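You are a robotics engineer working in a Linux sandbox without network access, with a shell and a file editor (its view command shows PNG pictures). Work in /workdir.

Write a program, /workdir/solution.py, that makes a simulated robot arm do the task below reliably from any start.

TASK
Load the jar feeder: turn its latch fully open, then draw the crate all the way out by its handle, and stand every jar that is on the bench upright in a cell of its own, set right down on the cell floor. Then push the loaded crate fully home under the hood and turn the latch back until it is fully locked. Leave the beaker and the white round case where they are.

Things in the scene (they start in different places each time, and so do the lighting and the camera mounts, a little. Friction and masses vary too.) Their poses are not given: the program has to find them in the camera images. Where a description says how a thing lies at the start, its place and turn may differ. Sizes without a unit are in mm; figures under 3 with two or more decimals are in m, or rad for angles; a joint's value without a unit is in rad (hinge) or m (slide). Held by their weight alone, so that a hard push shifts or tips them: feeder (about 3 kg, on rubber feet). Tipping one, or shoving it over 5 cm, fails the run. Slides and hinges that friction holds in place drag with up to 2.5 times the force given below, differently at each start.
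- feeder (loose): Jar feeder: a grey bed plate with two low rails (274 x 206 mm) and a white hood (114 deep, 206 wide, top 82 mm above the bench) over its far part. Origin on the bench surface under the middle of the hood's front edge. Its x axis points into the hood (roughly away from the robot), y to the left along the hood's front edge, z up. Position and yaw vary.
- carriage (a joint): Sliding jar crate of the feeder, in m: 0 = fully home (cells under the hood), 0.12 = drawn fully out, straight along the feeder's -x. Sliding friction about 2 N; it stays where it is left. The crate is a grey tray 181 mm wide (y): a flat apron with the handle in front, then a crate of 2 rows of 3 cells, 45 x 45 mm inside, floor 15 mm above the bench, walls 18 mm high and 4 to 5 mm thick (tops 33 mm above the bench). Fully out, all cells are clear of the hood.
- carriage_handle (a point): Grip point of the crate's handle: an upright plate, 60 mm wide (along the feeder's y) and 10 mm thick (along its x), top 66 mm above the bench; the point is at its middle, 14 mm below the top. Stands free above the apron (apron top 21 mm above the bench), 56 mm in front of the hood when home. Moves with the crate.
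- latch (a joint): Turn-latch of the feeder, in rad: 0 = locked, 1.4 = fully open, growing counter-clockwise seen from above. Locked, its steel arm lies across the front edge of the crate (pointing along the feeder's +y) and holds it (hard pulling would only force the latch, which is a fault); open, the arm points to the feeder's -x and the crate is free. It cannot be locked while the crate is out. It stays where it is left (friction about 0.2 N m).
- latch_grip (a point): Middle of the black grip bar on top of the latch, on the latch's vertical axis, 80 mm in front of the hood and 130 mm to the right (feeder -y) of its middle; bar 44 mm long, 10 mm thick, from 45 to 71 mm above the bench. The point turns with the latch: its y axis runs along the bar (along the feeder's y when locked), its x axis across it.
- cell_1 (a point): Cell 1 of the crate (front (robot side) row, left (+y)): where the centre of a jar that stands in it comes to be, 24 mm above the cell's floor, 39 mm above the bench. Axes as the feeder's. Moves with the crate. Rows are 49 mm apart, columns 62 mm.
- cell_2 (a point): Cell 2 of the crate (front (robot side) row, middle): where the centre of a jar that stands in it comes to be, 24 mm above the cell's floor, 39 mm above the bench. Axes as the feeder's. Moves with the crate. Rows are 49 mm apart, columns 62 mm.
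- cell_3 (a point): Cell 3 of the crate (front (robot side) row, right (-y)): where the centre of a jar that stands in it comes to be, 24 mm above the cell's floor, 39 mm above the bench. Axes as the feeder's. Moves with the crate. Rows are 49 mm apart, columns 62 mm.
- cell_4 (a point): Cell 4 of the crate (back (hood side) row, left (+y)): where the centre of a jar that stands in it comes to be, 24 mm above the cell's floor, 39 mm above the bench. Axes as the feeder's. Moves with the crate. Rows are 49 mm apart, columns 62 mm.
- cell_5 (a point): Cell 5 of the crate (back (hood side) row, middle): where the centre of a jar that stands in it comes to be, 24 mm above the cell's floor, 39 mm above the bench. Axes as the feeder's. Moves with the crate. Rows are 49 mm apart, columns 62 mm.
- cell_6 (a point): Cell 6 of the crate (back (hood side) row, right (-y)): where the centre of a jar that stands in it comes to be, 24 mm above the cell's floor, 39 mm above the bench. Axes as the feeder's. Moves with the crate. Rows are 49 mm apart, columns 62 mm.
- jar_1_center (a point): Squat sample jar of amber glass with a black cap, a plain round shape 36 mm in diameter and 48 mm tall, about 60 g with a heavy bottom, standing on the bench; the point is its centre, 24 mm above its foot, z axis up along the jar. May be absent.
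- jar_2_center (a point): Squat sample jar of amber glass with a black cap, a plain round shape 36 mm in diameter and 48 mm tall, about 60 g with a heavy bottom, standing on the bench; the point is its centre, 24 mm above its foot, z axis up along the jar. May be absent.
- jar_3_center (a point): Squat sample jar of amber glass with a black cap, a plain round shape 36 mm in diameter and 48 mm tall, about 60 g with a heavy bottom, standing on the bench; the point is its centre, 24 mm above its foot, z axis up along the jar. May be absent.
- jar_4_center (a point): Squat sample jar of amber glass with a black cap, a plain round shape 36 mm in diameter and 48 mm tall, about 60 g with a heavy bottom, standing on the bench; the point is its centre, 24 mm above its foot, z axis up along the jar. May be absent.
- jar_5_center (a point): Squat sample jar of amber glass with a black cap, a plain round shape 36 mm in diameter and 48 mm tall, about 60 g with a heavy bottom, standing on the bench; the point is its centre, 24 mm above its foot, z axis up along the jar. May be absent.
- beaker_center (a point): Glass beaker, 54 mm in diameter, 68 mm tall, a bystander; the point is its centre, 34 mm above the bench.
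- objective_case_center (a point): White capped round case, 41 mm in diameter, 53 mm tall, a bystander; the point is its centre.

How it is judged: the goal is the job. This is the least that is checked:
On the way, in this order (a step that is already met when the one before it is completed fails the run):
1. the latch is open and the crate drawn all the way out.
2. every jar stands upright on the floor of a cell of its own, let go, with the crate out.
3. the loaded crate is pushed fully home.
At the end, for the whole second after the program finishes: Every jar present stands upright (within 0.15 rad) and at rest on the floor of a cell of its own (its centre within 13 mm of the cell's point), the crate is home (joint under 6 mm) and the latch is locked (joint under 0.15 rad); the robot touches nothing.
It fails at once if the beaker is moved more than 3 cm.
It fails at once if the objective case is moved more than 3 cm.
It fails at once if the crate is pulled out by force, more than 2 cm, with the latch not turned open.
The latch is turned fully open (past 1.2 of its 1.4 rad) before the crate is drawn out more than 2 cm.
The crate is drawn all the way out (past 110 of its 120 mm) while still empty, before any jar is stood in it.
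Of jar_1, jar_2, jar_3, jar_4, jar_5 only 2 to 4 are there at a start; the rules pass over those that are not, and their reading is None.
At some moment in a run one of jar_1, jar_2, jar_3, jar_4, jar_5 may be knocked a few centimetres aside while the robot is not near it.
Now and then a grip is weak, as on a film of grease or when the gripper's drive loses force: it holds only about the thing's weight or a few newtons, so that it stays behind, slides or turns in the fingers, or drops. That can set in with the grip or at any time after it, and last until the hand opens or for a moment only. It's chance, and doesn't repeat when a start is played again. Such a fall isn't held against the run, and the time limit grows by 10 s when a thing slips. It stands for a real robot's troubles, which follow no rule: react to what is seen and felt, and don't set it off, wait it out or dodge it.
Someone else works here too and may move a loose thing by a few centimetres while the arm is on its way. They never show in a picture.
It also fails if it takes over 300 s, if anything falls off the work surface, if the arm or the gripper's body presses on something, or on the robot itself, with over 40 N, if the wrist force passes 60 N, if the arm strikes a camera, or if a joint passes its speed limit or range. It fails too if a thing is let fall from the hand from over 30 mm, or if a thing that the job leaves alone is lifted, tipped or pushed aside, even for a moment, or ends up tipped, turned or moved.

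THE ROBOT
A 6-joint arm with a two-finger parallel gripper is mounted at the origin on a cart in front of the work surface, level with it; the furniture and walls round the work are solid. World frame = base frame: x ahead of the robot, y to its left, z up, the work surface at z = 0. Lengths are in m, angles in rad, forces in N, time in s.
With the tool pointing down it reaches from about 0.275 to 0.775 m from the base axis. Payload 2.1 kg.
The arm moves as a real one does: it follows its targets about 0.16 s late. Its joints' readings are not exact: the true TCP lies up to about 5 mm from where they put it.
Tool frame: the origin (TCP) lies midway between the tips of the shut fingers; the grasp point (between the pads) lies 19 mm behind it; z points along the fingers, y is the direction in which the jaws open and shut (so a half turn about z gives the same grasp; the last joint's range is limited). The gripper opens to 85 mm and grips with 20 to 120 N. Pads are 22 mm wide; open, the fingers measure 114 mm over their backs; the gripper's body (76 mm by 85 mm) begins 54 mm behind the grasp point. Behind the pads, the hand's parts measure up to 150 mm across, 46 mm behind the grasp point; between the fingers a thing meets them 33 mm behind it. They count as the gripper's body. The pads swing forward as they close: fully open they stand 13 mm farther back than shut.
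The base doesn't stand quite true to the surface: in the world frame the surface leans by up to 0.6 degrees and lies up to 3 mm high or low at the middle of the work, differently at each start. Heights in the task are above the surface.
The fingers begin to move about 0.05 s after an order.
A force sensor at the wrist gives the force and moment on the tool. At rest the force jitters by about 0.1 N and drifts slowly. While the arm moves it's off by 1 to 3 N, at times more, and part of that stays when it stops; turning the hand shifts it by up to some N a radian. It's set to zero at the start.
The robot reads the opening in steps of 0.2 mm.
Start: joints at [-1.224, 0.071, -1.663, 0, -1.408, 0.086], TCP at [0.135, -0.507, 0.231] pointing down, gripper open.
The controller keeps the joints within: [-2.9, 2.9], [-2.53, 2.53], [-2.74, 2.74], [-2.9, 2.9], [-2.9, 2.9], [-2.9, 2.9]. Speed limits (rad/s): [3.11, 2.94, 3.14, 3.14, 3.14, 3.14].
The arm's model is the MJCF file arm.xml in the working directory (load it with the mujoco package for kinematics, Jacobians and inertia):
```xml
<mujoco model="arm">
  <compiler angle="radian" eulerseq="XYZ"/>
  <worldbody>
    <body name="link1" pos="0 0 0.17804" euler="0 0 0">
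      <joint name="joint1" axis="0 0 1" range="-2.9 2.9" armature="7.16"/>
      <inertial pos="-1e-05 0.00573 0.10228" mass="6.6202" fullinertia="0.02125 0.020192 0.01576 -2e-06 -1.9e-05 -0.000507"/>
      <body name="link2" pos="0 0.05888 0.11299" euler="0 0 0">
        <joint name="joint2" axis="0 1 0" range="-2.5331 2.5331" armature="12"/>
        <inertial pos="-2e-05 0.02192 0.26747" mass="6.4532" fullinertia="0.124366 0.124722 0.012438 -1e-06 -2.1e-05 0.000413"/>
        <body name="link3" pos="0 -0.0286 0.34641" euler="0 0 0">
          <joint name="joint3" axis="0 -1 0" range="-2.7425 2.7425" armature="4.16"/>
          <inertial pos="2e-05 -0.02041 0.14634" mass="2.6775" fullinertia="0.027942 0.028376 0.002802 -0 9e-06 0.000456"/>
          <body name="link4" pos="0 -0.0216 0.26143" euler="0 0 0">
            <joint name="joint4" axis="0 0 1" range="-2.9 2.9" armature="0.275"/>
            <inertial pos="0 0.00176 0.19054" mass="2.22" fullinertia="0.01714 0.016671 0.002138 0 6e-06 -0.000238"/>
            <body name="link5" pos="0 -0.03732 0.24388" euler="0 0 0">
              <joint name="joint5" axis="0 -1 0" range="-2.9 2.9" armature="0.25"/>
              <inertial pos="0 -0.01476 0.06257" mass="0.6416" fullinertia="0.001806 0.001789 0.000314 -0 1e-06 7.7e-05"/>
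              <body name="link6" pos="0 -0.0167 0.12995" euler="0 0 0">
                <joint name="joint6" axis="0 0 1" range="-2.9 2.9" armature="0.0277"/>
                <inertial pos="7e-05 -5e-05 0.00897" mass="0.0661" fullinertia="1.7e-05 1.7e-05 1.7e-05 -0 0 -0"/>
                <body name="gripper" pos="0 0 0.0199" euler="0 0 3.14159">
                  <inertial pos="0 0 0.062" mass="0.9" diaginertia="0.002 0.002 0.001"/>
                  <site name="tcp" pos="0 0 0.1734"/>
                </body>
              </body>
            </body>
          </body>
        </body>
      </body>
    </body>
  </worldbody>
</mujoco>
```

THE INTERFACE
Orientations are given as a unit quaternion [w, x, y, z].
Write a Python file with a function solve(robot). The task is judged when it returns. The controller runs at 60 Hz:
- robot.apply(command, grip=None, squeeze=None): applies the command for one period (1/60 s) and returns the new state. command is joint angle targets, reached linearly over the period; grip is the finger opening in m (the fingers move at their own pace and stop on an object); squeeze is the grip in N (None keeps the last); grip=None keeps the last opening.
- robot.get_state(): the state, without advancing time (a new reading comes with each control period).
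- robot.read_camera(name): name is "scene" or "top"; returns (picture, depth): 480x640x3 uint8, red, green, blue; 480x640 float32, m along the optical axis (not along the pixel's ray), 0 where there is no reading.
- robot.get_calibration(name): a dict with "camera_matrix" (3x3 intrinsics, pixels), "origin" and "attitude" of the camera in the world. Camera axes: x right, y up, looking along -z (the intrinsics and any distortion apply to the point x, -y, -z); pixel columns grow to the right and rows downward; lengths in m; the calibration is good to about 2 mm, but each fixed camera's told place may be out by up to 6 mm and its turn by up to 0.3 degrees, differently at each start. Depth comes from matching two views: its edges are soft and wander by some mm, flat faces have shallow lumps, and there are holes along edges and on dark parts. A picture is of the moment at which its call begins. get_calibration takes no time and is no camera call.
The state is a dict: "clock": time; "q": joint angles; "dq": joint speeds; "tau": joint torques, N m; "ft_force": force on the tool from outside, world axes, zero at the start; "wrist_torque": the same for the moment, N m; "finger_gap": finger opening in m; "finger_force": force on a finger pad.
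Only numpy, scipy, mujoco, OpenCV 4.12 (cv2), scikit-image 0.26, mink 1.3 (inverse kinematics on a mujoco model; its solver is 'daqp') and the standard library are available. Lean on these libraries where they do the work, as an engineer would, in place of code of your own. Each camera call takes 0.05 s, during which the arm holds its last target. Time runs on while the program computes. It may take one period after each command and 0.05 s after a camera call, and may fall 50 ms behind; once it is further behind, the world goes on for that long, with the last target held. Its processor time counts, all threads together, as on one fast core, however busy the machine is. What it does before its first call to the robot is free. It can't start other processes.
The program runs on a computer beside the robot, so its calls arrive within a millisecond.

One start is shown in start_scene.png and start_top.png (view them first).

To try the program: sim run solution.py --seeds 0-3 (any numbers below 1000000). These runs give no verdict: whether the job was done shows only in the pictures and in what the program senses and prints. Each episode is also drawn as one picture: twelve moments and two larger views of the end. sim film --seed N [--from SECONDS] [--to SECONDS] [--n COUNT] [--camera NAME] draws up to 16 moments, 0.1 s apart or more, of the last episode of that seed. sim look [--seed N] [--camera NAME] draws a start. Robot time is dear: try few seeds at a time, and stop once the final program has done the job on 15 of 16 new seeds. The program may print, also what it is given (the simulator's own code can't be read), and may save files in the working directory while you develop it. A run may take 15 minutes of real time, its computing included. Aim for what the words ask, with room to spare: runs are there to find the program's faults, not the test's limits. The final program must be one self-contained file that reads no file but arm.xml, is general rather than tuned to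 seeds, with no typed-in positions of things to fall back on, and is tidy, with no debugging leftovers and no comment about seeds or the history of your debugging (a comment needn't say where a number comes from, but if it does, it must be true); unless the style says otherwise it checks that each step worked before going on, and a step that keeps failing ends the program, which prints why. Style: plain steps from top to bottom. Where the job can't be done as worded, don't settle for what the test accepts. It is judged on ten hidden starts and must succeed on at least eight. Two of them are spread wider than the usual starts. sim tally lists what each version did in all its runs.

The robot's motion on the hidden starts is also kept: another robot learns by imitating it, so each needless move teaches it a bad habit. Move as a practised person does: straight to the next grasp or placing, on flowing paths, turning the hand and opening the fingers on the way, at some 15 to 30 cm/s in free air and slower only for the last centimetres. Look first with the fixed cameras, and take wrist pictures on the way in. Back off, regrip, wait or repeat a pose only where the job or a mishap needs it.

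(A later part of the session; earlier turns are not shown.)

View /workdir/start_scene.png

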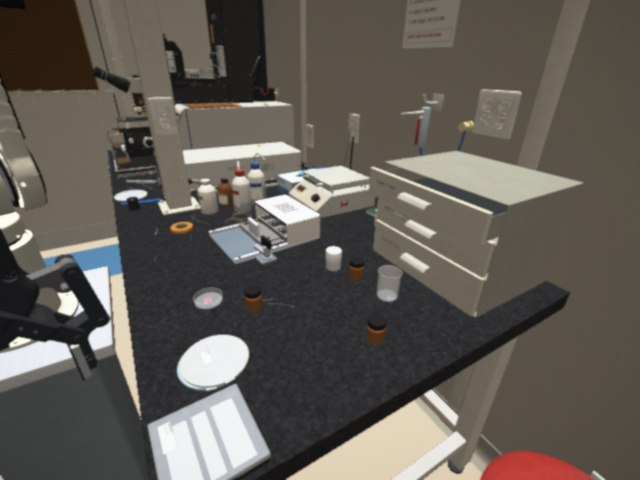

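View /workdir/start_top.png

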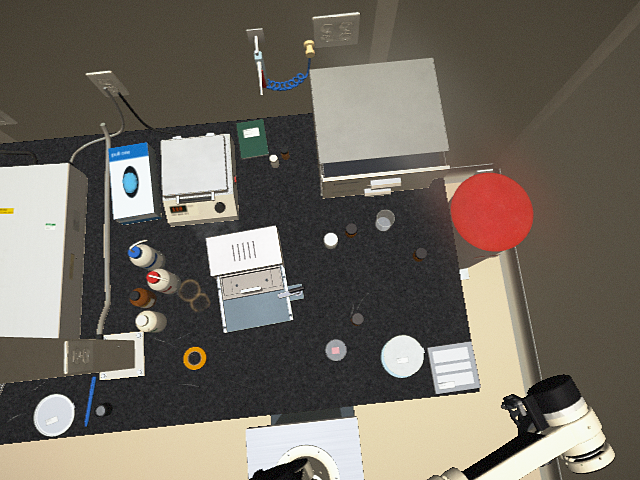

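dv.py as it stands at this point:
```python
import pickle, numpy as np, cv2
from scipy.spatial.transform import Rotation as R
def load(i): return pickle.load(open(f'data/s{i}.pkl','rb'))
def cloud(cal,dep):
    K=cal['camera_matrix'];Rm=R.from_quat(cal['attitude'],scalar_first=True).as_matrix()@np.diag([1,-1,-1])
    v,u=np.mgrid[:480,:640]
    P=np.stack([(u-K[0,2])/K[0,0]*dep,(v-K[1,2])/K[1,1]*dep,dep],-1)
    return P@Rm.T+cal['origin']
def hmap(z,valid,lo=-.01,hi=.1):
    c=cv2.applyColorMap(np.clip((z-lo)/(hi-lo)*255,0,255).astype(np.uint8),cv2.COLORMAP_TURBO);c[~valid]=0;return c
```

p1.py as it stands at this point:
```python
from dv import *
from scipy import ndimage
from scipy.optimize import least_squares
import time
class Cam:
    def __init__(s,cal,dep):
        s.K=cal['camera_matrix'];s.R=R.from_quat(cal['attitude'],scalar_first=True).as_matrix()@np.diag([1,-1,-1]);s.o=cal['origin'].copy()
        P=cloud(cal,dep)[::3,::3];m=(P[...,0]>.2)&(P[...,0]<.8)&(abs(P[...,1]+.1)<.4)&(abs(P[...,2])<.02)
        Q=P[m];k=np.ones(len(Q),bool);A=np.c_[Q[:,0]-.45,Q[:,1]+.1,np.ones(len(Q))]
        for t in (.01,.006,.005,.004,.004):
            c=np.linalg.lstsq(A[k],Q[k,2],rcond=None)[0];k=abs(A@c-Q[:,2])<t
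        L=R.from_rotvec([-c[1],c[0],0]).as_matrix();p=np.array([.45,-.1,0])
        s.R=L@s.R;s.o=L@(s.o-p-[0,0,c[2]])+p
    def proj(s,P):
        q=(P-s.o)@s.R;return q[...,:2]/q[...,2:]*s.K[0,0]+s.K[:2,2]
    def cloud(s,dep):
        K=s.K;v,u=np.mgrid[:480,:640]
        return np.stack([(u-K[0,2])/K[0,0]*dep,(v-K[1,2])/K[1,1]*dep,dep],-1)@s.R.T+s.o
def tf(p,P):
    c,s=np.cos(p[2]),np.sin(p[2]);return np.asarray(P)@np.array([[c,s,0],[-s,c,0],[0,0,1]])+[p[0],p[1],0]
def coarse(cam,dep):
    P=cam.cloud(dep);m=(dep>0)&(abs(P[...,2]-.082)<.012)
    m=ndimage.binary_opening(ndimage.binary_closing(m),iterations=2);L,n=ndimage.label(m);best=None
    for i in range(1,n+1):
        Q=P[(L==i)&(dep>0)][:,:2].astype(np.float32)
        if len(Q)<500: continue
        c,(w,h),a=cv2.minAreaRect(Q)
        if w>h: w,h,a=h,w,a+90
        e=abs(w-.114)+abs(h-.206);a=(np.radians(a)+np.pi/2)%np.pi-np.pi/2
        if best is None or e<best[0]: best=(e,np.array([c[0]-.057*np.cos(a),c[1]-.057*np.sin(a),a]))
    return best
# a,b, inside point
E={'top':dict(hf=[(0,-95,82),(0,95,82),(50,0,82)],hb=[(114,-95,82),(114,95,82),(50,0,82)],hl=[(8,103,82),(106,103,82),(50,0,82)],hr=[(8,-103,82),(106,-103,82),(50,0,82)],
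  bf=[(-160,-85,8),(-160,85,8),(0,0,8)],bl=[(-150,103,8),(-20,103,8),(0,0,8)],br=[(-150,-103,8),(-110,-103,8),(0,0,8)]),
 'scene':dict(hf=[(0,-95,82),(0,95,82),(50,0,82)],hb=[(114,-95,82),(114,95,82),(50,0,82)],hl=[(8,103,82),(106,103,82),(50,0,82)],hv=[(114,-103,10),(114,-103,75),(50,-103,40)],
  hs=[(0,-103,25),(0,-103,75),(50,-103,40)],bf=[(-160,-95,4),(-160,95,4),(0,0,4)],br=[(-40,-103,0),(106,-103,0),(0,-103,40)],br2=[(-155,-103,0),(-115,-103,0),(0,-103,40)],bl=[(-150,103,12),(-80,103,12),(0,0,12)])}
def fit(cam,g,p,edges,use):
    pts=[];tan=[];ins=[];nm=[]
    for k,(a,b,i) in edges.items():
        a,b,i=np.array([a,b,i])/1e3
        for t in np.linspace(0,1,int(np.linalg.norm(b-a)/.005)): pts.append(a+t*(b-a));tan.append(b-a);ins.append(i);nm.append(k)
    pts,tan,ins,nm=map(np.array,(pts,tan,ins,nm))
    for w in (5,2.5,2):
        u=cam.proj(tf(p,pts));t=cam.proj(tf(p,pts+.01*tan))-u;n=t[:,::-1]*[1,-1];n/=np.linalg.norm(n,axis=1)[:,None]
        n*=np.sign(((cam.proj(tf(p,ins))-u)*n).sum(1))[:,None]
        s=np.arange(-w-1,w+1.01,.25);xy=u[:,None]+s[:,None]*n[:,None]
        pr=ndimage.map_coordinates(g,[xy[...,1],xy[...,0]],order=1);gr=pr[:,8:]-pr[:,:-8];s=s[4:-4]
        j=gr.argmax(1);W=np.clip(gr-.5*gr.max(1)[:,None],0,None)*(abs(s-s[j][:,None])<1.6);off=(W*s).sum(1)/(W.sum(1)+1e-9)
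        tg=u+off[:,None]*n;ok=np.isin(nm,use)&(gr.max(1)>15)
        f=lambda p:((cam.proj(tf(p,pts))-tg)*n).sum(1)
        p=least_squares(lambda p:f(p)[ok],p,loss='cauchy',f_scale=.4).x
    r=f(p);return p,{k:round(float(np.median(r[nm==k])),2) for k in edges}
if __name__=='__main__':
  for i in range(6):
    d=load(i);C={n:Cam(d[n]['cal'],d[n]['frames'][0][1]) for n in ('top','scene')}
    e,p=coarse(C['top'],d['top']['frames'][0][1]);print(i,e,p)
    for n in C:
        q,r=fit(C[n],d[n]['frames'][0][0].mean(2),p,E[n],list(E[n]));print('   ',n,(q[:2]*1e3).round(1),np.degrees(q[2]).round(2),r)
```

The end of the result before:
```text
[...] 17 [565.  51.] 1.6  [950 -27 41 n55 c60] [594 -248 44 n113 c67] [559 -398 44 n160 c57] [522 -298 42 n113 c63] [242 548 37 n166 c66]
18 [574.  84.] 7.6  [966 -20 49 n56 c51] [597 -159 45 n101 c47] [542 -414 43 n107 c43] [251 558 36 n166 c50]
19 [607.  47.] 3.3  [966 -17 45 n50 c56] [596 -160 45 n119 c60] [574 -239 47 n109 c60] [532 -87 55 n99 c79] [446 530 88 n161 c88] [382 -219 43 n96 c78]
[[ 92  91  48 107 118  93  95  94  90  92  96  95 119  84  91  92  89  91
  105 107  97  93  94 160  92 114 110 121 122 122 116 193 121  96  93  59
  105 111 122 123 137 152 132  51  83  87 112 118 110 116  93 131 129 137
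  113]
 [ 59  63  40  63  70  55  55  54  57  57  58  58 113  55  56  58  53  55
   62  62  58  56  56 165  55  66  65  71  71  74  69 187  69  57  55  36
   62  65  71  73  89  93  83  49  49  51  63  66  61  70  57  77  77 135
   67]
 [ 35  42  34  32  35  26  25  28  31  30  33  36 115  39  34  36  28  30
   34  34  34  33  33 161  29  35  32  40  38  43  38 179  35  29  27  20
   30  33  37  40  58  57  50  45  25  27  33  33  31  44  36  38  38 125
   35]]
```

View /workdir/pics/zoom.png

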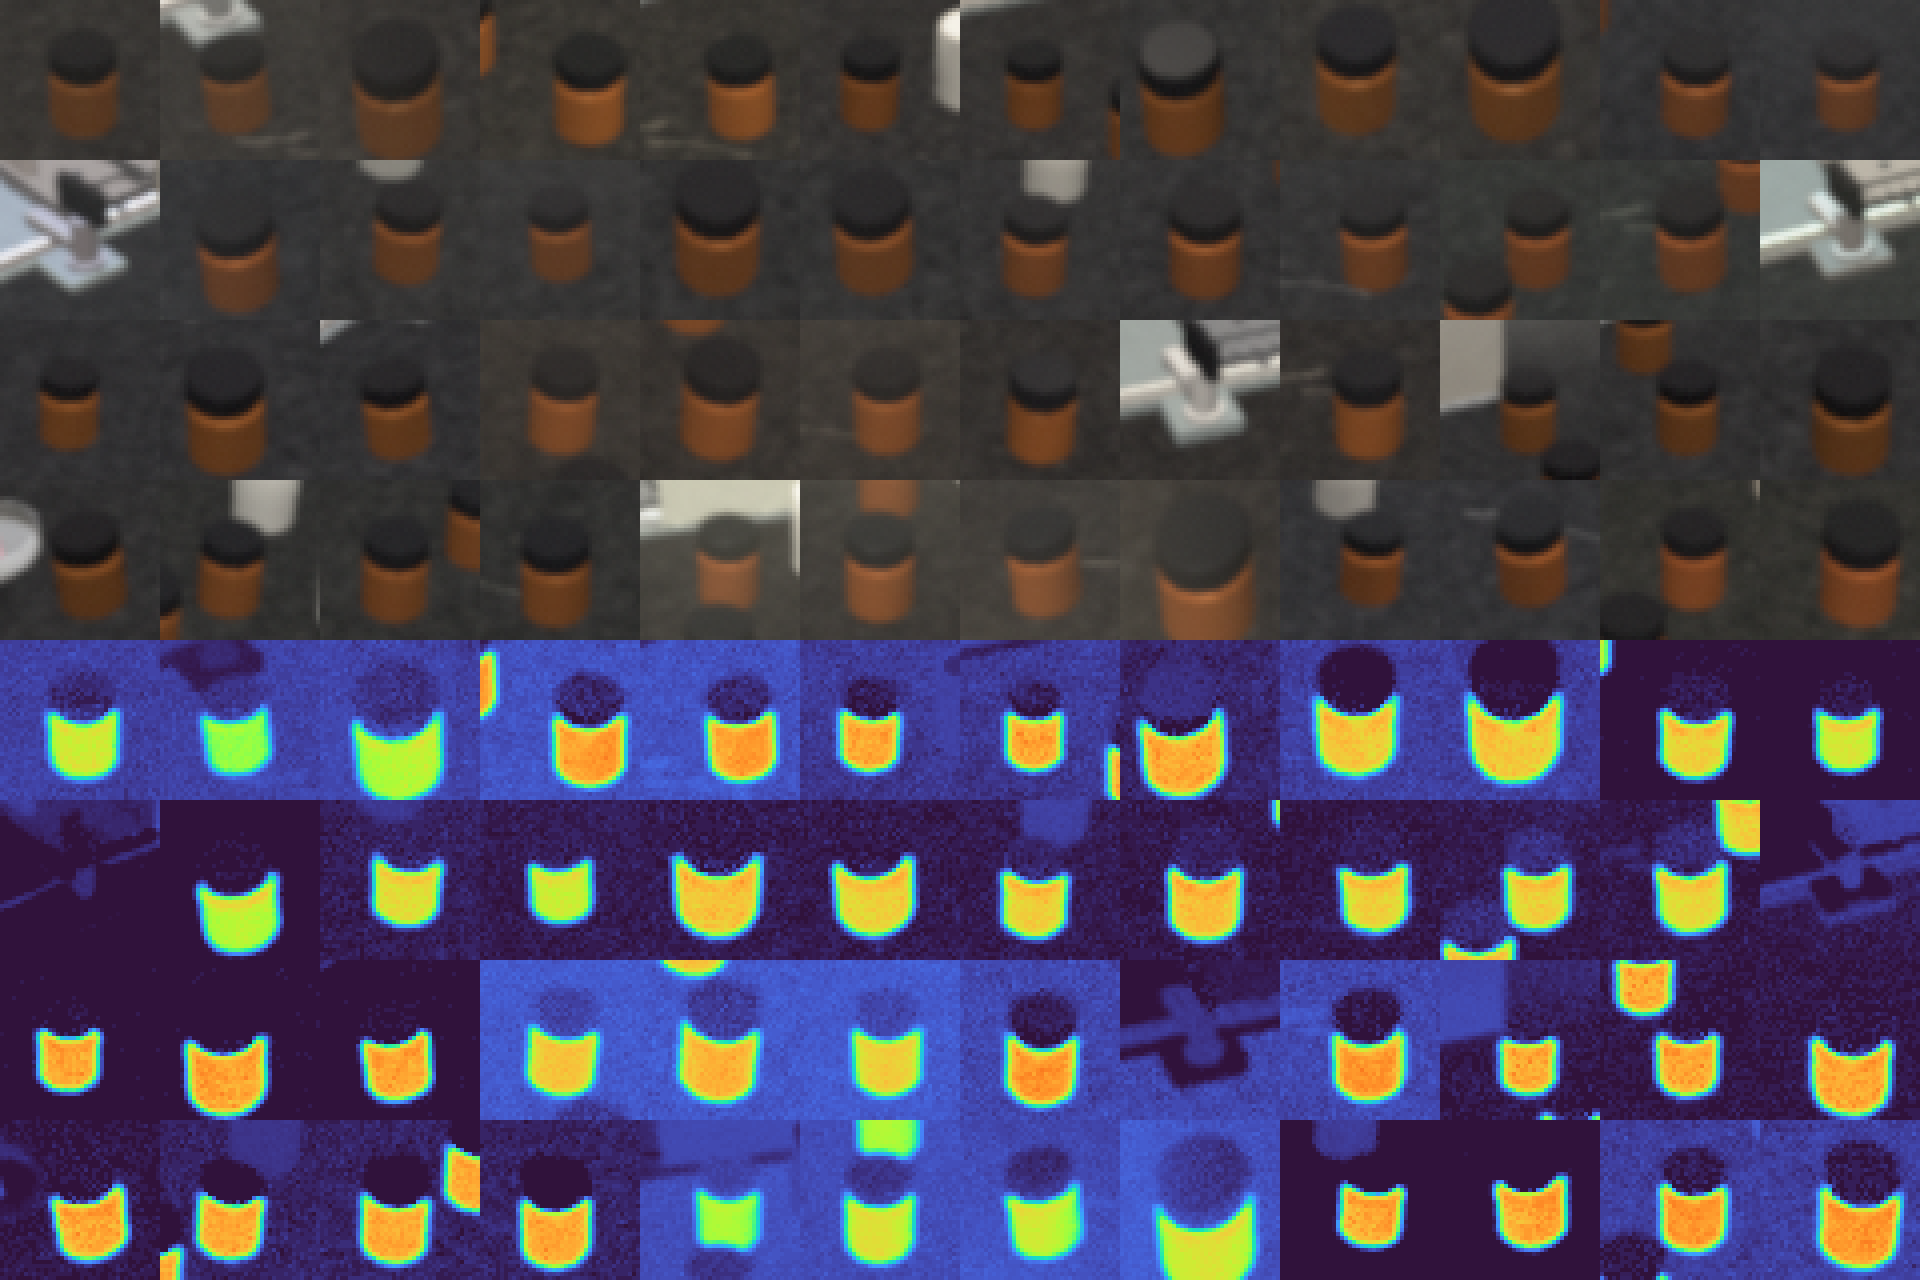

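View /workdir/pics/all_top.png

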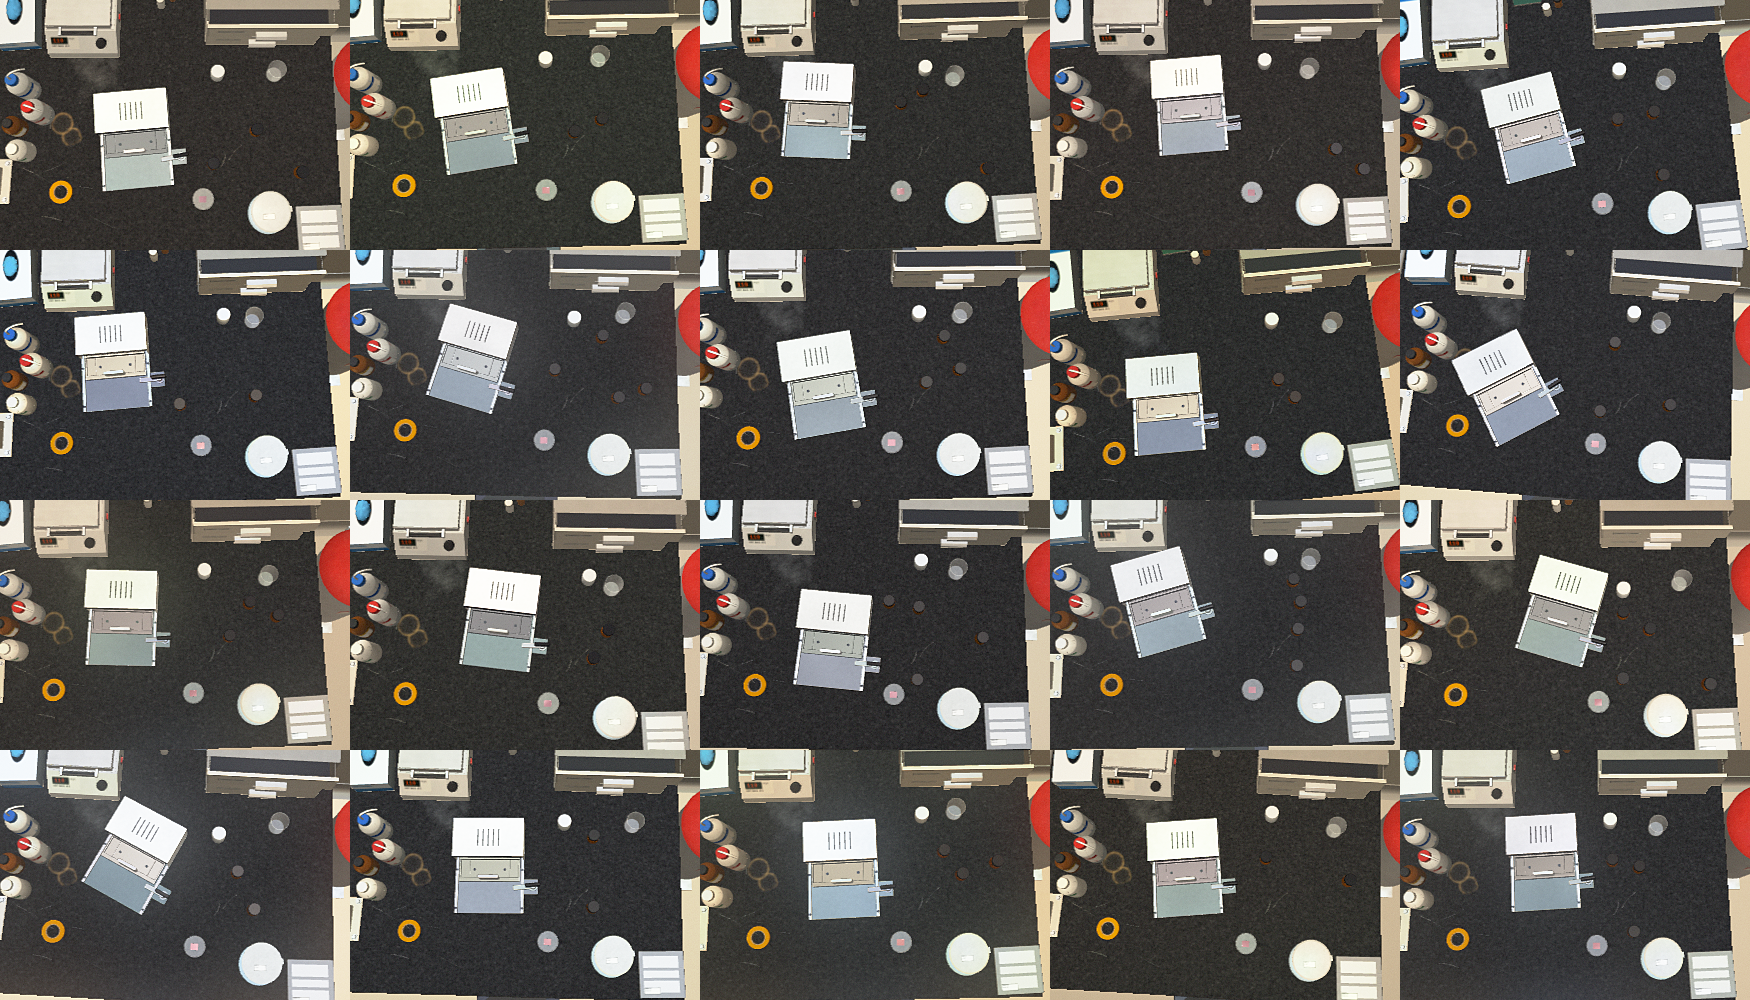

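```bash
cd /workdir; cat > v6.py <<'E'
from p1 import *
import p1,re
src=open('p1.py').read().split('def fit')[1].split('if __name__')[0].replace("r=f(p);return p,","r=f(p);return p,(pts,tg,n,nm,gr.max(1)),")
exec('def fit2'+src)
D=[]
for i in range(20):
    d=load(i);C={n:Cam(d[n]['cal'],d[n]['frames'][0][1]) for n in ('top','scene')}
    e,p=coarse(C['top'],d['top']['frames'][0][1]);q,_=fit(C['top'],d['top']['frames'][0][0].mean(2),p,E['top'],['hf','hb','hl','bf','bl','br'])
    p,o,r=fit2(C['scene'],d['scene']['frames'][0][0].mean(2),q,E['scene'],list(E['scene']));D.append((C['scene'],p,o,q))
names=['bf','br','br2','bl']
def res(x,show=False):
    out=[]
    for i,(c,p,(pts,tg,n,nm,g),q) in enumerate(D):
        P=pts.copy()
        for k,e in enumerate(names): P[nm==e,2]+=x[1+k]/1e3
        pp=p+x[5+3*i:8+3*i]/1e3
        r=((c.proj(tf(pp,P))-tg)*n).sum(1)-x[0];out.append(r[g>15])
        if show: print(i,'%5.1f'%np.degrees(q[2]),((pp-q)*[1e3,1e3,57.3]).round(2),' '.join('%s %5.2f/%3d'%(k,np.median(r[nm==k]),np.median(g[nm==k])) for k in E['scene']))
    return np.concatenate(out)
x=least_squares(res,np.zeros(65),loss='cauchy',f_scale=.3).x;print(x[:5]);res(x,True)
E
python v6.py
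```

```text
[0.21545596 3.35682728 4.2628698  4.15386657 5.70675848]
0   4.9 [-5.41 -3.07  0.01] hf  0.08/118 hb  0.10/130 hl -0.09/101 hv -0.03/ 55 hs  0.03/ 33 bf  0.01/ 72 br -0.02/ 49 br2 -0.02/ 49 bl  0.02/109
1   8.2 [ 5.3  -7.78  0.29] hf  0.16/118 hb  0.27/149 hl  0.06/103 hv  0.14/110 hs  0.12/ 63 bf  0.02/ 70 br -0.18/ 86 br2  0.15/ 70 bl -0.04/128
2  -4.3 [-10.53  -1.37   0.25] hf  0.07/119 hb -0.38/ 39 hl -0.26/141 hv -0.09/ 73 hs -0.12/ 47 bf -0.43/ 87 br -0.15/ 57 br2  0.03/ 52 bl -0.09/ 88
3   4.2 [-2.2   5.82  0.05] hf  0.14/136 hb  0.18/ 40 hl  0.17/147 hv  0.08/ 58 hs  0.08/ 31 bf -0.03/ 75 br  0.05/ 56 br2 -0.03/ 55 bl  0.13/112
4  10.9 [-2.39 -4.8   0.42] hf -0.00/122 hb -0.03/ 78 hl -0.10/124 hv -0.05/ 48 hs  0.34/ 20 bf -0.05/ 79 br  0.02/ 59 br2  0.02/ 62 bl  0.00/119
5   2.8 [-3.32  3.3   0.56] hf -0.05/128 hb  0.04/ 23 hl  0.18/146 hv  0.29/ 65 hs -0.01/ 43 bf  0.06/ 72 br  0.04/ 64 br2 -0.39/ 62 bl  0.10/111
6 -15.0 [1.52 6.9  0.38] hf -0.09/104 hb -0.04/ 84 hl  0.20/132 hv -0.10/ 49 hs  0.13/  9 bf -0.02/ 78 br  0.11/ 55 br2 -0.00/ 61 bl  0.19/111
7   9.1 [-0.08 -1.5  -0.44] hf  0.03/126 hb  0.26/135 hl -0.03/ 98 hv -0.06/ 57 hs  0.33/ 33 bf  0.05/ 80 br  0.02/ 61 br2  0.01/ 65 bl  0.04/115
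8  -0.5 [5.17 3.24 0.2 ] hf  0.04/118 hb  0.13/126 hl -0.07/ 86 hv -0.06/ 44 hs -0.38/ 19 bf  0.07/ 72 br  0.00/ 48 br2 -0.08/ 57 bl  0.06/120
9  31.8 [-12.1   -2.48   0.26] hf -0.01/133 hb  0.19/ 95 hl  0.07/ 86 hv  0.01/ 52 hs  0.28/ 26 bf  0.03/ 71 br  0.02/ 59 br2 -0.07/ 64 bl -0.09/121
10  -3.0 [ 0.   -0.39  0.15] hf  0.03/102 hb -0.14/ 57 hl -0.12/123 hv  0.04/ 86 hs  0.16/ 49 bf -0.06/ 66 br -0.14/ 66 br2  0.06/ 57 bl -0.18/106
11  -6.0 [ 0.76 -2.59  0.47] hf  0.09/130 hb -0.13/ 80 hl -0.23/148 hv -0.05/ 99 hs  0.14/ 69 bf -0.68/ 72 br -0.28/ 69 br2  0.11/ 54 bl -0.19/114
12  -4.9 [-2.19 -7.39  0.1 ] hf  0.04/105 hb -0.02/121 hl  0.05/144 hv -0.29/ 50 hs -0.27/ 33 bf -0.13/ 86 br  0.05/ 67 br2  0.03/ 70 bl  0.01/114
13  15.0 [-11.    -5.64  -0.17] hf -0.16/127 hb  0.02/ 46 hl  0.11/106 hv  0.06/ 25 hs  0.28/ 35 bf  0.09/ 78 br  0.08/ 68 br2  0.02/ 66 bl  0.12/119
14 -16.0 [-0.81 -3.28  0.04] hf  0.06/105 hb -0.03/119 hl -0.44/ 59 hv -0.12/ 81 hs -0.06/ 49 bf -0.12/ 73 br -0.20/ 63 br2  0.10/ 66 bl -0.06/116
15 -25.8 [-0.32 -4.42  0.41] hf  0.18/151 hb  0.02/ 87 hl -0.41/ 92 hv -0.13/ 89 hs -0.48/  7 bf -0.33/ 74 br -0.03/ 73 br2  0.03/ 69 bl  0.03/131
16   1.2 [3.39 2.89 0.19] hf  0.19/132 hb -0.03/111 hl -0.12/157 hv -0.22/ 64 hs -0.18/ 39 bf -0.50/ 88 br -0.01/ 67 br2 -0.01/ 71 bl -0.04/122
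17   1.6 [ 3.99 -1.42  0.41] hf  0.02/127 hb -0.12/ 99 hl  0.08/153 hv -0.17/ 81 hs  0.05/ 49 bf -0.16/ 81 br  0.06/ 73 br2  0.11/ 68 bl -0.02/122
18   7.6 [-1.52 -9.75 -0.17] hf  0.16/128 hb  0.14/115 hl -0.05/128 hv  0.22/ 57 hs  0.38/ 30 bf  0.02/ 74 br -0.09/ 50 br2  0.04/ 52 bl  0.02/105
19   3.3 [-10.47  -6.03   0.27] hf -0.08/121 hb -0.33/ 51 hl -0.04/132 hv -0.03/ 78 hs  0.15/ 42 bf  0.00/ 73 br  0.01/ 69 br2 -0.03/ 69 bl  0.03/133
```

```bash
cd /workdir; cat > solution.py <<'E'
"""Load the jar feeder: open the latch, draw the crate out, stand every jar in a cell,
push the crate home and lock the latch.

Positions are in the bench frame: the world frame, levelled so that the bench top is z = 0.
The cameras find things in that frame, and pinching the latch and the handle tells how far
the arm's own readings are out from it.
"""
from dataclasses import dataclass
from itertools import product

import cv2
import mink
import mujoco
import numpy as np
from scipy import ndimage
from scipy.optimize import least_squares
from scipy.spatial import KDTree
from scipy.spatial.transform import Rotation
from scipy.special import expit

DT = 1 / 60
UP = np.array([0.0, 0.0, 1.0])
TRIES = 4

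# The feeder, in its own frame.
HOOD_DEPTH, HOOD_WIDTH, HOOD_TOP = 0.114, 0.206, 0.082
LATCH_GRIP = np.array([-0.080, -0.130, 0.054])      # where the fingertips go
HANDLE_GRIP = np.array([-0.056, 0.0, 0.046])        # likewise, with the crate home
LATCH_TOP, HANDLE_TOP, BAR = 0.071, 0.066, 0.010
LOCKED, OPEN = 0.0, 1.4
HOME, OUT = 0.0, 0.120
FLOOR, WALL_TOP = 0.015, 0.033
FRONT_ROW, BACK_ROW = 0.0275 - OUT, 0.0765 - OUT
# Middle of each cell's floor with the crate out, in the order of filling. The outer columns
# come first, which leaves the fingers the most room.
CELLS = {3: (FRONT_ROW, -0.062, FLOOR), 6: (BACK_ROW, -0.062, FLOOR),
         1: (FRONT_ROW, 0.062, FLOOR), 4: (BACK_ROW, 0.062, FLOOR),
         2: (FRONT_ROW, 0.0, FLOOR), 5: (BACK_ROW, 0.0, FLOOR)}
# Edges that each camera sees, in mm: two ends and a direction towards the brighter side.
HOOD_EDGES = [((0, -95, 82), (0, 95, 82), (1, 0, 0)),
              ((114, -95, 82), (114, 95, 82), (-1, 0, 0)),
              ((8, 103, 82), (106, 103, 82), (0, -1, 0))]
EDGES = {"top": HOOD_EDGES + [((-150, 103, 8), (-20, 103, 8), (0, -1, 0)),
                              ((-150, -103, 8), (-110, -103, 8), (0, 1, 0))],
         "scene": HOOD_EDGES + [((114, -103, 10), (114, -103, 75), (-1, 0, 0)),
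                                ((0, -103, 25), (0, -103, 75), (1, 0, 0)),
                                ((-40, -103, 4), (106, -103, 4), (0, 0, 1)),
                                ((-155, -103, 4), (-115, -103, 4), (0, 0, 1)),
                                ((-150, 103, 17.7), (-80, 103, 17.7), (0, -1, 0))]}
GLOW = {"top": 0.0, "scene": 0.2}                   # pixels by which bright faces look too big

# Jars.
JAR_RADIUS, JAR_HEIGHT, AMBER_HEIGHT = 0.018, 0.048, 0.034
JAR_GRIP = 0.027                                    # fingertips above the foot

# Motion.
SPEED, ACCELERATION, TURN_RATE = 0.28, 0.9, 1.9
STIFFNESS = 8000.0                                  # N/m, of the hand on a pinched bar


class Stop(Exception):
    """The job cannot go on; the message says why."""


def unit(vector):
    return vector / np.linalg.norm(vector)


def flat(vector):
    return vector * [1, 1, 0]


def smoothstep(share):
    share = np.clip(share, 0, 1)
    return share * share * (3 - 2 * share)


def yawed(angle):
    return Rotation.from_rotvec(angle * UP)


def to_bench(feeder, points):
    """Feeder-frame points in the bench frame; `feeder` is its x, y and yaw."""
    return np.asarray(points) @ yawed(feeder[2]).as_matrix().T + flat(feeder)


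def to_feeder(feeder, points):
    return (points - flat(feeder)) @ yawed(feeder[2]).as_matrix()


def box(xs, ys, zs):
    return np.array(list(product(xs, ys, zs)))


# ---------------------------------------------------------------------------- cameras

class Camera:
    """A fixed camera, its pose corrected so that the bench it sees is z = 0."""

    def __init__(self, robot, name):
        self.robot, self.name = robot, name
        calibration = robot.get_calibration(name)
        self.matrix = np.array(calibration["camera_matrix"])
        self.origin = np.array(calibration["origin"])
        attitude = Rotation.from_quat(calibration["attitude"], scalar_first=True)
        self.axes = attitude.as_matrix() * [1, -1, -1]
        rows, columns = np.mgrid[:480, :640]
        self.rays = np.dstack([columns, rows, np.ones_like(rows)]) @ np.linalg.inv(self.matrix).T
        self.first = self.look()
        self.level()

    def look(self):
        return View(self, *self.robot.read_camera(self.name))

    def level(self):
        """Fit the bench plane within the arm's reach, and note the colour of the light on it."""
        sparse = np.s_[::4, ::4]
        points = self.first.points(sparse)
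        near = in_reach(points) & (abs(points[..., 2]) < 0.02)
        points, colours = points[near], self.first.picture[sparse][near]
        terms = np.c_[points[:, :2], np.ones(len(points))]
        on = np.ones(len(points), bool)
        for band in (0.010, 0.006, 0.005, 0.004):
            self.plane = np.linalg.lstsq(terms[on], points[on, 2], rcond=None)[0]
            on = abs(terms @ self.plane - points[:, 2]) < band
        red, green, blue = np.median(colours[on], axis=0)
        self.tint = (red - blue) / (red + green + blue)
        self.move(plane_tilt(self.plane).inv(), -self.plane[2] * UP)

    def move(self, rotation, shift):
        self.axes = rotation.as_matrix() @ self.axes
        self.origin = rotation.apply(self.origin) + shift

    def align(self, seen, agreed):
        """Shift the camera so that the feeder it saw at `seen` lies at `agreed`."""
        turn = yawed(agreed[2] - seen[2])
        self.move(turn, flat(agreed) - turn.apply(flat(seen)))

    def project(self, points):
        local = (points - self.origin) @ self.axes @ self.matrix.T
        return local[..., :2] / local[..., 2:]


class View:
    """One picture with its depth."""

    def __init__(self, camera, picture, depth):
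        self.camera, self.picture, self.depth = camera, picture, depth
        red, green, blue = cv2.split(picture.astype(np.float32))
        self.grey = (red + green + blue) / 3
        self.redness = red - blue

    def points(self, where=np.s_[:, :]):
        """Bench-frame points of the chosen pixels; those without depth fall on the camera."""
        local = self.camera.rays[where] * self.depth[where][..., None]
        return local @ self.camera.axes.T + self.camera.origin

    def amber(self, where=np.s_[:, :]):
        """How much redder than grey the pixels are under this light."""
        return self.redness[where] - 3 * float(self.camera.tint) * self.grey[where]

    def is_amber(self, where=np.s_[:, :]):
        return self.amber(where) > 0.4 * self.grey[where] + 3

    def window(self, centre, radius):
        """The pixels that show everything within `radius` of a point."""
        column, row = self.camera.project(centre)
        half = radius * self.camera.matrix[0, 0] / ((centre - self.camera.origin) @ self.camera.axes[:, 2])
        top, bottom = np.clip([row - half, row + half + 1], 0, 480).astype(int)
        left, right = np.clip([column - half, column + half + 1], 0, 640).astype(int)
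        return np.s_[top:bottom, left:right]


def plane_tilt(plane):
    return Rotation.from_rotvec([plane[1], -plane[0], 0])


def in_reach(points, limit=0.82):
    """Which points lie in front of the robot and within the arm's reach."""
    return (points[..., 0] > 0.22) & (np.hypot(points[..., 0], points[..., 1]) < limit)


# ---------------------------------------------------------------------------- finding the feeder

def find_hood(views):
    """Rough pose of the feeder, from the bright level rectangle at the height of its hood."""
    cell = 0.004
    plan = np.zeros((250, 500), np.uint8)
    for view in views:
        points = view.points()
        on = (abs(points[..., 2] - HOOD_TOP) < 0.009) & in_reach(points, 0.9) & (view.grey > 120)
        rows, columns = ((points[on, :2] + [0, 1]) / cell).astype(int).T
        plan[rows, columns] = 1
    plan = ndimage.binary_opening(ndimage.binary_closing(plan, np.ones((2, 2))), np.ones((5, 5)))
    labels, count = ndimage.label(plan)
    poses = []
    for label in range(1, count + 1):
        patch = (np.argwhere(labels == label) + 0.5) * cell - [0, 1]
        (x, y), (depth, width), angle = cv2.minAreaRect(patch.astype(np.float32))
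        if depth > width:
            depth, width, angle = width, depth, angle + 90
        yaw = np.radians((angle + 90) % 180 - 90)
        pose = [x - HOOD_DEPTH / 2 * np.cos(yaw), y - HOOD_DEPTH / 2 * np.sin(yaw), yaw]
        poses.append((abs(depth - HOOD_DEPTH) + abs(width - HOOD_WIDTH), pose))
    if not poses or min(poses)[0] > 0.06:
        return None
    return np.array(min(poses)[1])


def match_edges(view, feeder, span):
    """Find the feeder's edges within `span` pixels of where the pose puts them.

    Returns a function that gives, for any pose, the misfit in pixels at each point found.
    """
    camera = view.camera
    samples = [(point, end - start, bright) for start, end, bright in np.array(EDGES[camera.name]) / 1000
               for point in np.linspace(start, end, int(np.linalg.norm(end - start) / 0.005))]
    points, along, bright = np.array(samples).transpose(1, 0, 2)
    pixels = camera.project(to_bench(feeder, points))
    normals = (camera.project(to_bench(feeder, points + 0.01 * along)) - pixels)[:, ::-1] * [1, -1]
    side = ((camera.project(to_bench(feeder, points + bright)) - pixels) * normals).sum(1)
    normals *= (np.sign(side) / np.linalg.norm(normals, axis=1))[:, None]

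    steps = np.arange(-span - 1, span + 1.01, 0.25)
    across = pixels[:, None] + steps[:, None] * normals[:, None]
    profiles = ndimage.map_coordinates(view.grey, [across[..., 1], across[..., 0]], order=1)
    rise, steps = profiles[:, 8:] - profiles[:, :-8], steps[4:-4]
    peak = rise.max(1, keepdims=True)
    weights = np.maximum(rise - peak / 2, 0) * (abs(steps - steps[rise.argmax(1), None]) < 1.6)
    offsets = (weights * steps).sum(1) / (weights.sum(1) + 1e-9) + GLOW[camera.name]

    # A point is hidden if something stands well in front of it.
    columns, rows = np.clip(pixels.round().astype(int), 0, [639, 479]).T
    depth = view.depth[rows, columns]
    hidden = (depth > 0) & (depth < (to_bench(feeder, points) - camera.origin) @ camera.axes[:, 2] - 0.06)
    found = (peak[:, 0] > 15) & ~hidden
    points, normals = points[found], normals[found]
    targets = pixels[found] + offsets[found, None] * normals
    return lambda pose: ((camera.project(to_bench(pose, points)) - targets) * normals).sum(1)


def fit_feeder(views, feeder, spans=(5, 2.5, 2)):
    """Refine the feeder's pose on its edges. None if they are not there."""
    for span in spans:
        misfits = [match_edges(view, feeder, span) for view in views]
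        if sum(len(misfit(feeder)) for misfit in misfits) < 40:
            return None
        fit = least_squares(lambda pose: np.concatenate([misfit(pose) for misfit in misfits]),
                            feeder, loss="cauchy", f_scale=0.4, max_nfev=12)
        feeder = fit.x
    good = abs(fit.fun) < 0.7
    return feeder if good.sum() >= 40 and good.mean() > 0.7 else None


# ---------------------------------------------------------------------------- finding jars

@dataclass
class Jar:
    foot: np.ndarray
    axis: np.ndarray

    @property
    def centre(self):
        return self.foot + self.axis * JAR_HEIGHT / 2

    def rims(self, *heights):
        """Points round the jar at these heights above its foot."""
        across = unit(np.cross(self.axis, [0.6, 0.64, 0.48]))
        ring = JAR_RADIUS * CIRCLE[::2] @ np.array([across, np.cross(self.axis, across)])
        return np.vstack([self.foot + height * self.axis + ring for height in heights])


CIRCLE = np.array([(np.cos(angle), np.sin(angle)) for angle in np.arange(64) * np.pi / 32])


class Patch:
    """The part of a view round a jar, to compare with the amber that a jar would show there."""

    def __init__(self, view, centre, covers=()):
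        self.camera = view.camera
        window = view.window(centre, 0.045)
        rows, columns = np.mgrid[window]
        self.extents = np.c_[columns.ravel(), rows.ravel()] @ CIRCLE.T
        amber, is_amber = view.amber(window).ravel(), view.is_amber(window).ravel()
        depth = view.depth[window].ravel()
        behind = np.where(depth > 0, depth - (centre - self.camera.origin) @ self.camera.axes[:, 2], 0)
        use = (behind > -0.045) & ~(is_amber & (behind > 0.06))
        for cover in covers:
            use &= self.outside(cover) > 1
        self.area = (is_amber & use).sum()
        full = np.percentile(amber[is_amber & use], 40) if self.area else np.inf
        self.extents, self.amber = self.extents[use], np.clip(amber[use] / full, 0, 1)

    def outside(self, points):
        """Distance of each pixel from the outline of the points' convex hull, negative inside."""
        return (self.extents - (self.camera.project(points) @ CIRCLE.T).max(0)).max(1)

    def misfit(self, jar):
        shown = expit(-self.outside(jar.rims(0, AMBER_HEIGHT)) / 0.5)
        if (self.camera.origin - jar.centre) @ jar.axis > 0:
            shown *= expit(self.outside(jar.rims(AMBER_HEIGHT, JAR_HEIGHT)) / 0.5)
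        return shown - self.amber


def fit_jar(patch, jar, freedoms):
    """Slide a jar along the given directions until it matches the amber. None if it does not."""
    if patch.area < 12:
        return None
    fit = least_squares(lambda shift: patch.misfit(Jar(jar.foot + shift @ freedoms / 1000, jar.axis)),
                        np.zeros(len(freedoms)), x_scale=3.0, diff_step=1e-4, ftol=1e-3, max_nfev=12)
    if fit.fun @ fit.fun > 0.3 * patch.area:
        return None
    return Jar(jar.foot + fit.x @ freedoms / 1000, jar.axis)


def amber_points(view):
    """Points on low amber things, away from their blurred outlines."""
    inner = cv2.erode(view.is_amber().astype(np.uint8), np.ones((2, 2), np.uint8))
    points = view.points(np.nonzero(inner))
    return points[in_reach(points) & (points[:, 2] > -0.01) & (points[:, 2] < 0.12)]


def clumps(points):
    """Split points into clumps the size of a jar, the densest first."""
    while len(points) >= 12:
        tree = KDTree(points)
        seeds = points[::len(points) // 100 + 1]
        seed = seeds[tree.query_ball_point(seeds, 0.02, return_length=True).argmax()]
        distance = np.linalg.norm(points - seed, axis=1)
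        if (distance < 0.028).sum() < 12:
            break
        yield points[distance < 0.028]
        points = points[distance > 0.036]


def top_height(view, place):
    """Height of what the view shows on top of a jar standing at `place`; None if it is hidden."""
    points = view.points(view.window(place + JAR_HEIGHT * UP, 0.02)).reshape(-1, 3)
    heights = points[np.linalg.norm(flat(points - place), axis=1) < 0.011, 2]
    return np.median(heights) if len(heights) >= 5 else None


def standing_jar(view, clump):
    """The jar standing on the bench that this clump of amber belongs to, or None."""
    face = flat(np.median(clump, axis=0))
    guess = Jar(face + 0.014 * unit(flat(face - view.camera.origin)), UP)
    if not 0.008 < np.median(clump[:, 2]) < AMBER_HEIGHT:
        return None
    jar = fit_jar(Patch(view, guess.centre), guess, np.eye(3)[:2])
    if jar is None:
        return None
    top = top_height(view, jar.foot)
    return jar if top is None or abs(top - JAR_HEIGHT) < 0.007 else None
E
cat > t1.py <<'E'
import solution as S, numpy as np, time
from dv import load
np.set_printoptions(suppress=True,precision=1,linewidth=200)
class Fake:
    def __init__(s,d): s.d=d
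    def get_calibration(s,n): return s.d[n]['cal']
    def read_camera(s,n): return s.d[n]['frames'][0]
for i in range(20):
    r=Fake(load(i));t=time.process_time();C=[S.Camera(r,n) for n in ('top','scene')];t1=time.process_time()
    f=S.find_hood([c.first for c in C[:1]]);f2=S.find_hood([c.first for c in C]);t2=time.process_time();F=[S.fit_feeder([c.first],f) for c in C];t3=time.process_time()
    m=np.mean(F,0)
    for c,x in zip(C,F): c.align(x,m)
    print(i,(f-m)*[1e3,1e3,57],(f2-m)*[1e3,1e3,57],(F[1]-F[0])*[1e3,1e3,57],'ms',np.diff([t,t1,t2,t3])*1e3)
    v=C[1].first;t=time.process_time();s=''
    for c in S.clumps(S.amber_points(v)):
        j=S.standing_jar(v,c)
        if j is None: s+=' X%s/%d'%((np.median(c,0)*1e3).round(),len(c))
        else:
            p=S.Patch(v,j.centre);e=p.misfit(j);P=C[0].first.points();k=(np.linalg.norm((P-j.foot)[...,:2],axis=2)<.026)&(P[...,2]>.036)
            s+='\n      J%s top %.0f res %.2f dTop %s'%(j.foot[:2]*1e3,S.top_height(v,j.foot)*1e3,e@e/p.area,(P[k].mean(0)-j.foot)[:2]*1e3)
    print('   ',s)
E
python t1.py
```

```text
0 [ 0.3 -2.   0. ] [-0.9 -1.7 -0.6] [-5.6 -3.  -0. ] ms [37.6 35.3 19.7]
    
      J[ 417.6 -399.5] top 47 res 0.01 dTop [-3.5 -4. ]
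      J[ 540.7 -273.8] top 50 res 0.01 dTop [-5.2 -4.1]
      J[ 443.  -146.7] top 48 res 0.01 dTop [-2.5 -6. ] X[359. 267.   7.]/96 X[543. 406.  76.]/45 X[376. 309.  10.]/29
1 [-1.9  2.   0.2] [-0.4 -3.8  0.2] [ 5.1 -8.4  0.3] ms [31.3 35.9 14. ]
    
      J[ 541.5 -279.7] top 45 res 0.02 dTop [-4.6  0.4]
      J[ 505.6 -198.7] top 47 res 0.02 dTop [-0.7 -0.6] X[544. 406.  65.]/123 X[354. 267.   6.]/102 X[372. 316.   6.]/50 X[552. 404.   6.]/25
2 [ 3.  -2.1  1.1] [ 1.  -3.1  0.8] [-11.1  -1.6   0.5] ms [30.2 48.4 17. ]
    
      J[ 399.5 -367.8] top 48 res 0.01 dTop [ 1.9 -8.4]
      J[ 638.6 -189.7] top 47 res 0.03 dTop [-1.8 -4.8]
      J[ 601.3 -122.6] top 47 res 0.02 dTop [-4.8 -2.3] X[546. 403.  65.]/113 X[356. 266.   6.]/103 X[372. 310.   6.]/44 X[554. 399.   7.]/25
3 [-4.4 -1.  -2.2] [-4.3 -0.  -2.2] [-2.5  5.7  0. ] ms [26.  47.2 16.8]
    
      J[ 404.1 -441.9] top 50 res 0.02 dTop [-4.6 -4.9]
      J[ 463.8 -365.1] top 47 res 0.01 dTop [-2.7 -5.8] X[544. 401.  68.]/106 X[355. 263.   8.]/106 X[366. 306.  12.]/39 X[553. 399.   8.]/20
4 [0.6 1.9 0.3] [ 0.9 -1.2  0.3] [-2.4 -5.1  0.3] ms [23.5 48.6 16.2]
    
      J[ 405.7 -292.7] top 48 res 0.04 dTop [ 1.9 -4.5]
      J[ 589.1 -283.3] top 47 res 0.03 dTop [-6.3 -4.3]
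      J[ 574.9 -176.2] top 47 res 0.02 dTop [-4.7 -4.8] X[542. 404.  64.]/117 X[352. 264.   7.]/97 X[359. 308.   9.]/66 X[550. 403.   9.]/15
5 [ 1.9 -3.6 -0.5] [ 1.2 -4.7  0.3] [-3.3  3.   0.6] ms [26.7 38.4 23.4]
    
      J[ 479.3 -281.7] top 47 res 0.03 dTop [-3.7 -2.2]
      J[461.5 -55.4] top 50 res 0.04 dTop [-2.2 -4.3] X[541. 406.  67.]/131 X[352. 265.   8.]/114 X[370. 310.   7.]/66 X[553. 402.   9.]/41 X[558. 340.  72.]/16
6 [-4.4 -6.7  0.7] [-3.1 -5.5  0.7] [1.4 7.2 0.5] ms [15.6 48.8 15.2]
    
      J[ 495.8 -411.2] top 47 res 0.05 dTop [ 2.  -3.6]
      J[ 468.3 -330.3] top 47 res 0.02 dTop [ 3.4 -5.6]
      J[ 653.9 -283.9] top 50 res 0.02 dTop [-4.9 -2. ]
      J[ 547.8 -140.8] top 49 res 0.02 dTop [-1.7 -3.3] X[544. 408.  66.]/117 X[364. 270.   7.]/101 X[360. 324.   5.]/50 X[551. 404.   9.]/30
7 [-0.2 -0.9  0.2] [ 0.4 -1.6 -0.8] [-0.2 -1.4 -0.5] ms [17.6 43.5 13.6]
    
      J[ 549.8 -316.3] top 46 res 0.02 dTop [-7.3 -5.4]
      J[ 511.4 -216.6] top 46 res 0.02 dTop [-10.7  -5.9]
      J[ 647.2 -273. ] top 47 res 0.04 dTop [-2.6 -6.3] X[544. 405.  65.]/115 X[354. 265.   7.]/105 X[358. 314.   7.]/44 X[389. 287.  11.]/14
8 [-4.6 -5.6  0.4] [ 1.4 -3.6  0.4] [5.6 3.  0.1] ms [15.  52.8 16.2]
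     X[ 465. -266.   17.]/196
      J[ 529.5 -206.3] top 50 res 0.02 dTop [-5.   2.2] X[546. 399.  69.]/109 X[349. 266.  10.]/85 X[366. 312.   8.]/42
9 [ 6.7 -2.4  1.7] [ 1.8  1.  -0.3] [-12.   -2.5   0.3] ms [20.5 38.8 16.9]
    
      J[ 470.3 -322.4] top 47 res 0.02 dTop [-3.2 -5.3]
      J[ 435.5 -119.5] top 47 res 0.02 dTop [-5.6 -3.1]
      J[ 643.3 -149.2] top 49 res 0.02 dTop [-2.8 -5.9] X[545. 403.  68.]/104 X[354. 268.   7.]/114 X[371. 309.   5.]/50
10 [-1.4 -3.2  0.3] [ 0.4 -6.7  2.9] [-0.8 -0.7  0.3] ms [23.8 52.4 16.4]
    
      J[ 563.  -373.6] top 48 res 0.02 dTop [ 0.3 -5.7]
      J[ 505.8 -225.9] top 48 res 0.01 dTop [-3.4 -3.7]
      J[ 605.6 -291.6] top 47 res 0.01 dTop [-2.2 -3.6] X[352. 270.   7.]/89 X[544. 406.  73.]/69 X[390. 295.   5.]/22 X[374. 339.   1.]/16
11 [-3.3  1.   1.3] [ 0.6 -3.   1.6] [ 0.8 -2.8  0.6] ms [14.6 52.3 16.9]
    
      J[ 542.1 -291. ] top 49 res 0.01 dTop [ 4.2 -2.5]
      J[ 461.5 -248.2] top 47 res 0.01 dTop [ 0.6 -4.2] X[537. 396.  66.]/116 X[347. 262.   6.]/110 X[360. 311.   7.]/41 X[545. 395.   8.]/31
12 [1.6 0.5 1.9] [ 0.7 -5.8  1.5] [-2.7 -7.6  0.2] ms [37.4 46.5 17. ]
    
      J[ 509.5 -373.7] top 47 res 0.02 dTop [-4.6 -3.7]
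      J[ 384.3 -181.4] top 47 res 0.02 dTop [-4.3 -9.4]
      J[ 599.1 -185.1] top 48 res 0.19 dTop [-4.2 -6.1]
      J[615.9 -94.8] top 46 res 0.12 dTop [-3.7 -0.4] X[545. 406.  65.]/128 X[356. 264.   9.]/79 X[371. 310.  11.]/34 X[555. 401.  18.]/15
13 [7.  1.  0.2] [ 3.2 -1.  -0.9] [-11.2  -6.2  -0.3] ms [15.8 43.5 15.4]
    
      J[ 412.  -241.6] top 48 res 0.02 dTop [-7.8 -5.1]
      J[ 517.5 -249.1] top 49 res 0.02 dTop [-7.3 -3.9]
      J[ 597.4 -260.1] top 49 res 0.26 dTop [-6.8 -5.4]
      J[ 665.1 -241.7] top 48 res 0.04 dTop [-3.7 -6.9] X[550. 408.  66.]/119 X[363. 269.   7.]/118 X[367. 315.   7.]/49 X[557. 404.   9.]/30
14 [ 0.4  3.4 -0.3] [ 0.2 -3.2  0.7] [-1.  -3.4  0.1] ms [13.1 50.1 15.3]
    
      J[ 388.2 -426.7] top 48 res 0.02 dTop [ 0.5 -1.1]
      J[ 403.4 -181.3] top 48 res 0.02 dTop [-0.7 -7. ]
      J[ 546.1 -261.6] top 47 res 0.06 dTop [ 0.9 -4.5]
      J[ 596.1 -183.6] top 49 res 0.01 dTop [-5.8 -3.3] X[346. 271.   7.]/97 X[535. 409.  70.]/82 X[373. 314.   9.]/38
15 [-1.4  0.6  0.5] [-0.5  0.8 -1.1] [-0.1 -4.7  0.6] ms [23.3 52.5 15.4]
    
      J[ 450.7 -280.2] top 48 res 0.02 dTop [ 4.2 -1.4]
      J[ 557.3 -230. ] top 48 res 0.02 dTop [ 1.2 -2. ] X[546. 401.  64.]/134 X[369. 266.   6.]/106 X[356. 312.   6.]/63 X[553. 399.   7.]/31
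16 [-2.7 -3.6 -1.3] [-0.7  0.4 -1.3] [2.8 2.5 0.2] ms [19.5 44.3 15.9]
    
      J[ 442.6 -248.1] top 48 res 0.02 dTop [-5.9 -6.8]
      J[ 656.3 -249. ] top 48 res 0.07 dTop [-6.  -0.3] X[543. 399.  67.]/122 X[354. 263.   5.]/91 X[367. 303.   7.]/66 X[552. 395.  11.]/34
17 [-1.6  2.2 -1.9] [ 2.4 -1.8 -1.9] [ 3.6 -1.6  0.5] ms [19.3 50.9 15.9]
    
      J[ 564.9 -398.8] top 50 res 0.02 dTop [-2.4 -1.2]
      J[ 529.9 -296.1] top 49 res 0.32 dTop [-3.4 -1.5]
      J[ 599.5 -245.2] top 47 res 0.02 dTop [-2.6 -4.2] X[542. 405.  64.]/122 X[351. 267.   8.]/114 X[364. 313.   9.]/47 X[548. 401.   6.]/31
18 [-1.   2.7  0.7] [-0.4 -3.5  0.7] [-1.8 -9.9 -0.2] ms [19.1 43.8 14.9]
    
      J[ 547.  -411.1] top 49 res 0.02 dTop [-5.4 -9. ]
      J[ 601.9 -159.6] top 47 res 0.01 dTop [-5.5 -4.6] X[549. 404.  65.]/93 X[358. 272.   6.]/98 X[380. 314.   9.]/39
19 [ 2.5  3.8 -0.9] [-0.7 -0.7 -1. ] [-10.2  -5.7   0.3] ms [19.5 43.1 15.2]
    
      J[ 379. -220.] top 48 res 0.02 dTop [-1.3 -2.5]
      J[ 570.9 -240. ] top 46 res 0.28 dTop [-0.8 -2.5]
      J[ 591.8 -158.7] top 49 res 0.03 dTop [-1.2 -5.1] X[542. 406.  66.]/106 X[355. 268.   6.]/93 X[361. 311.  10.]/46 X[550. 402.  14.]/23
```

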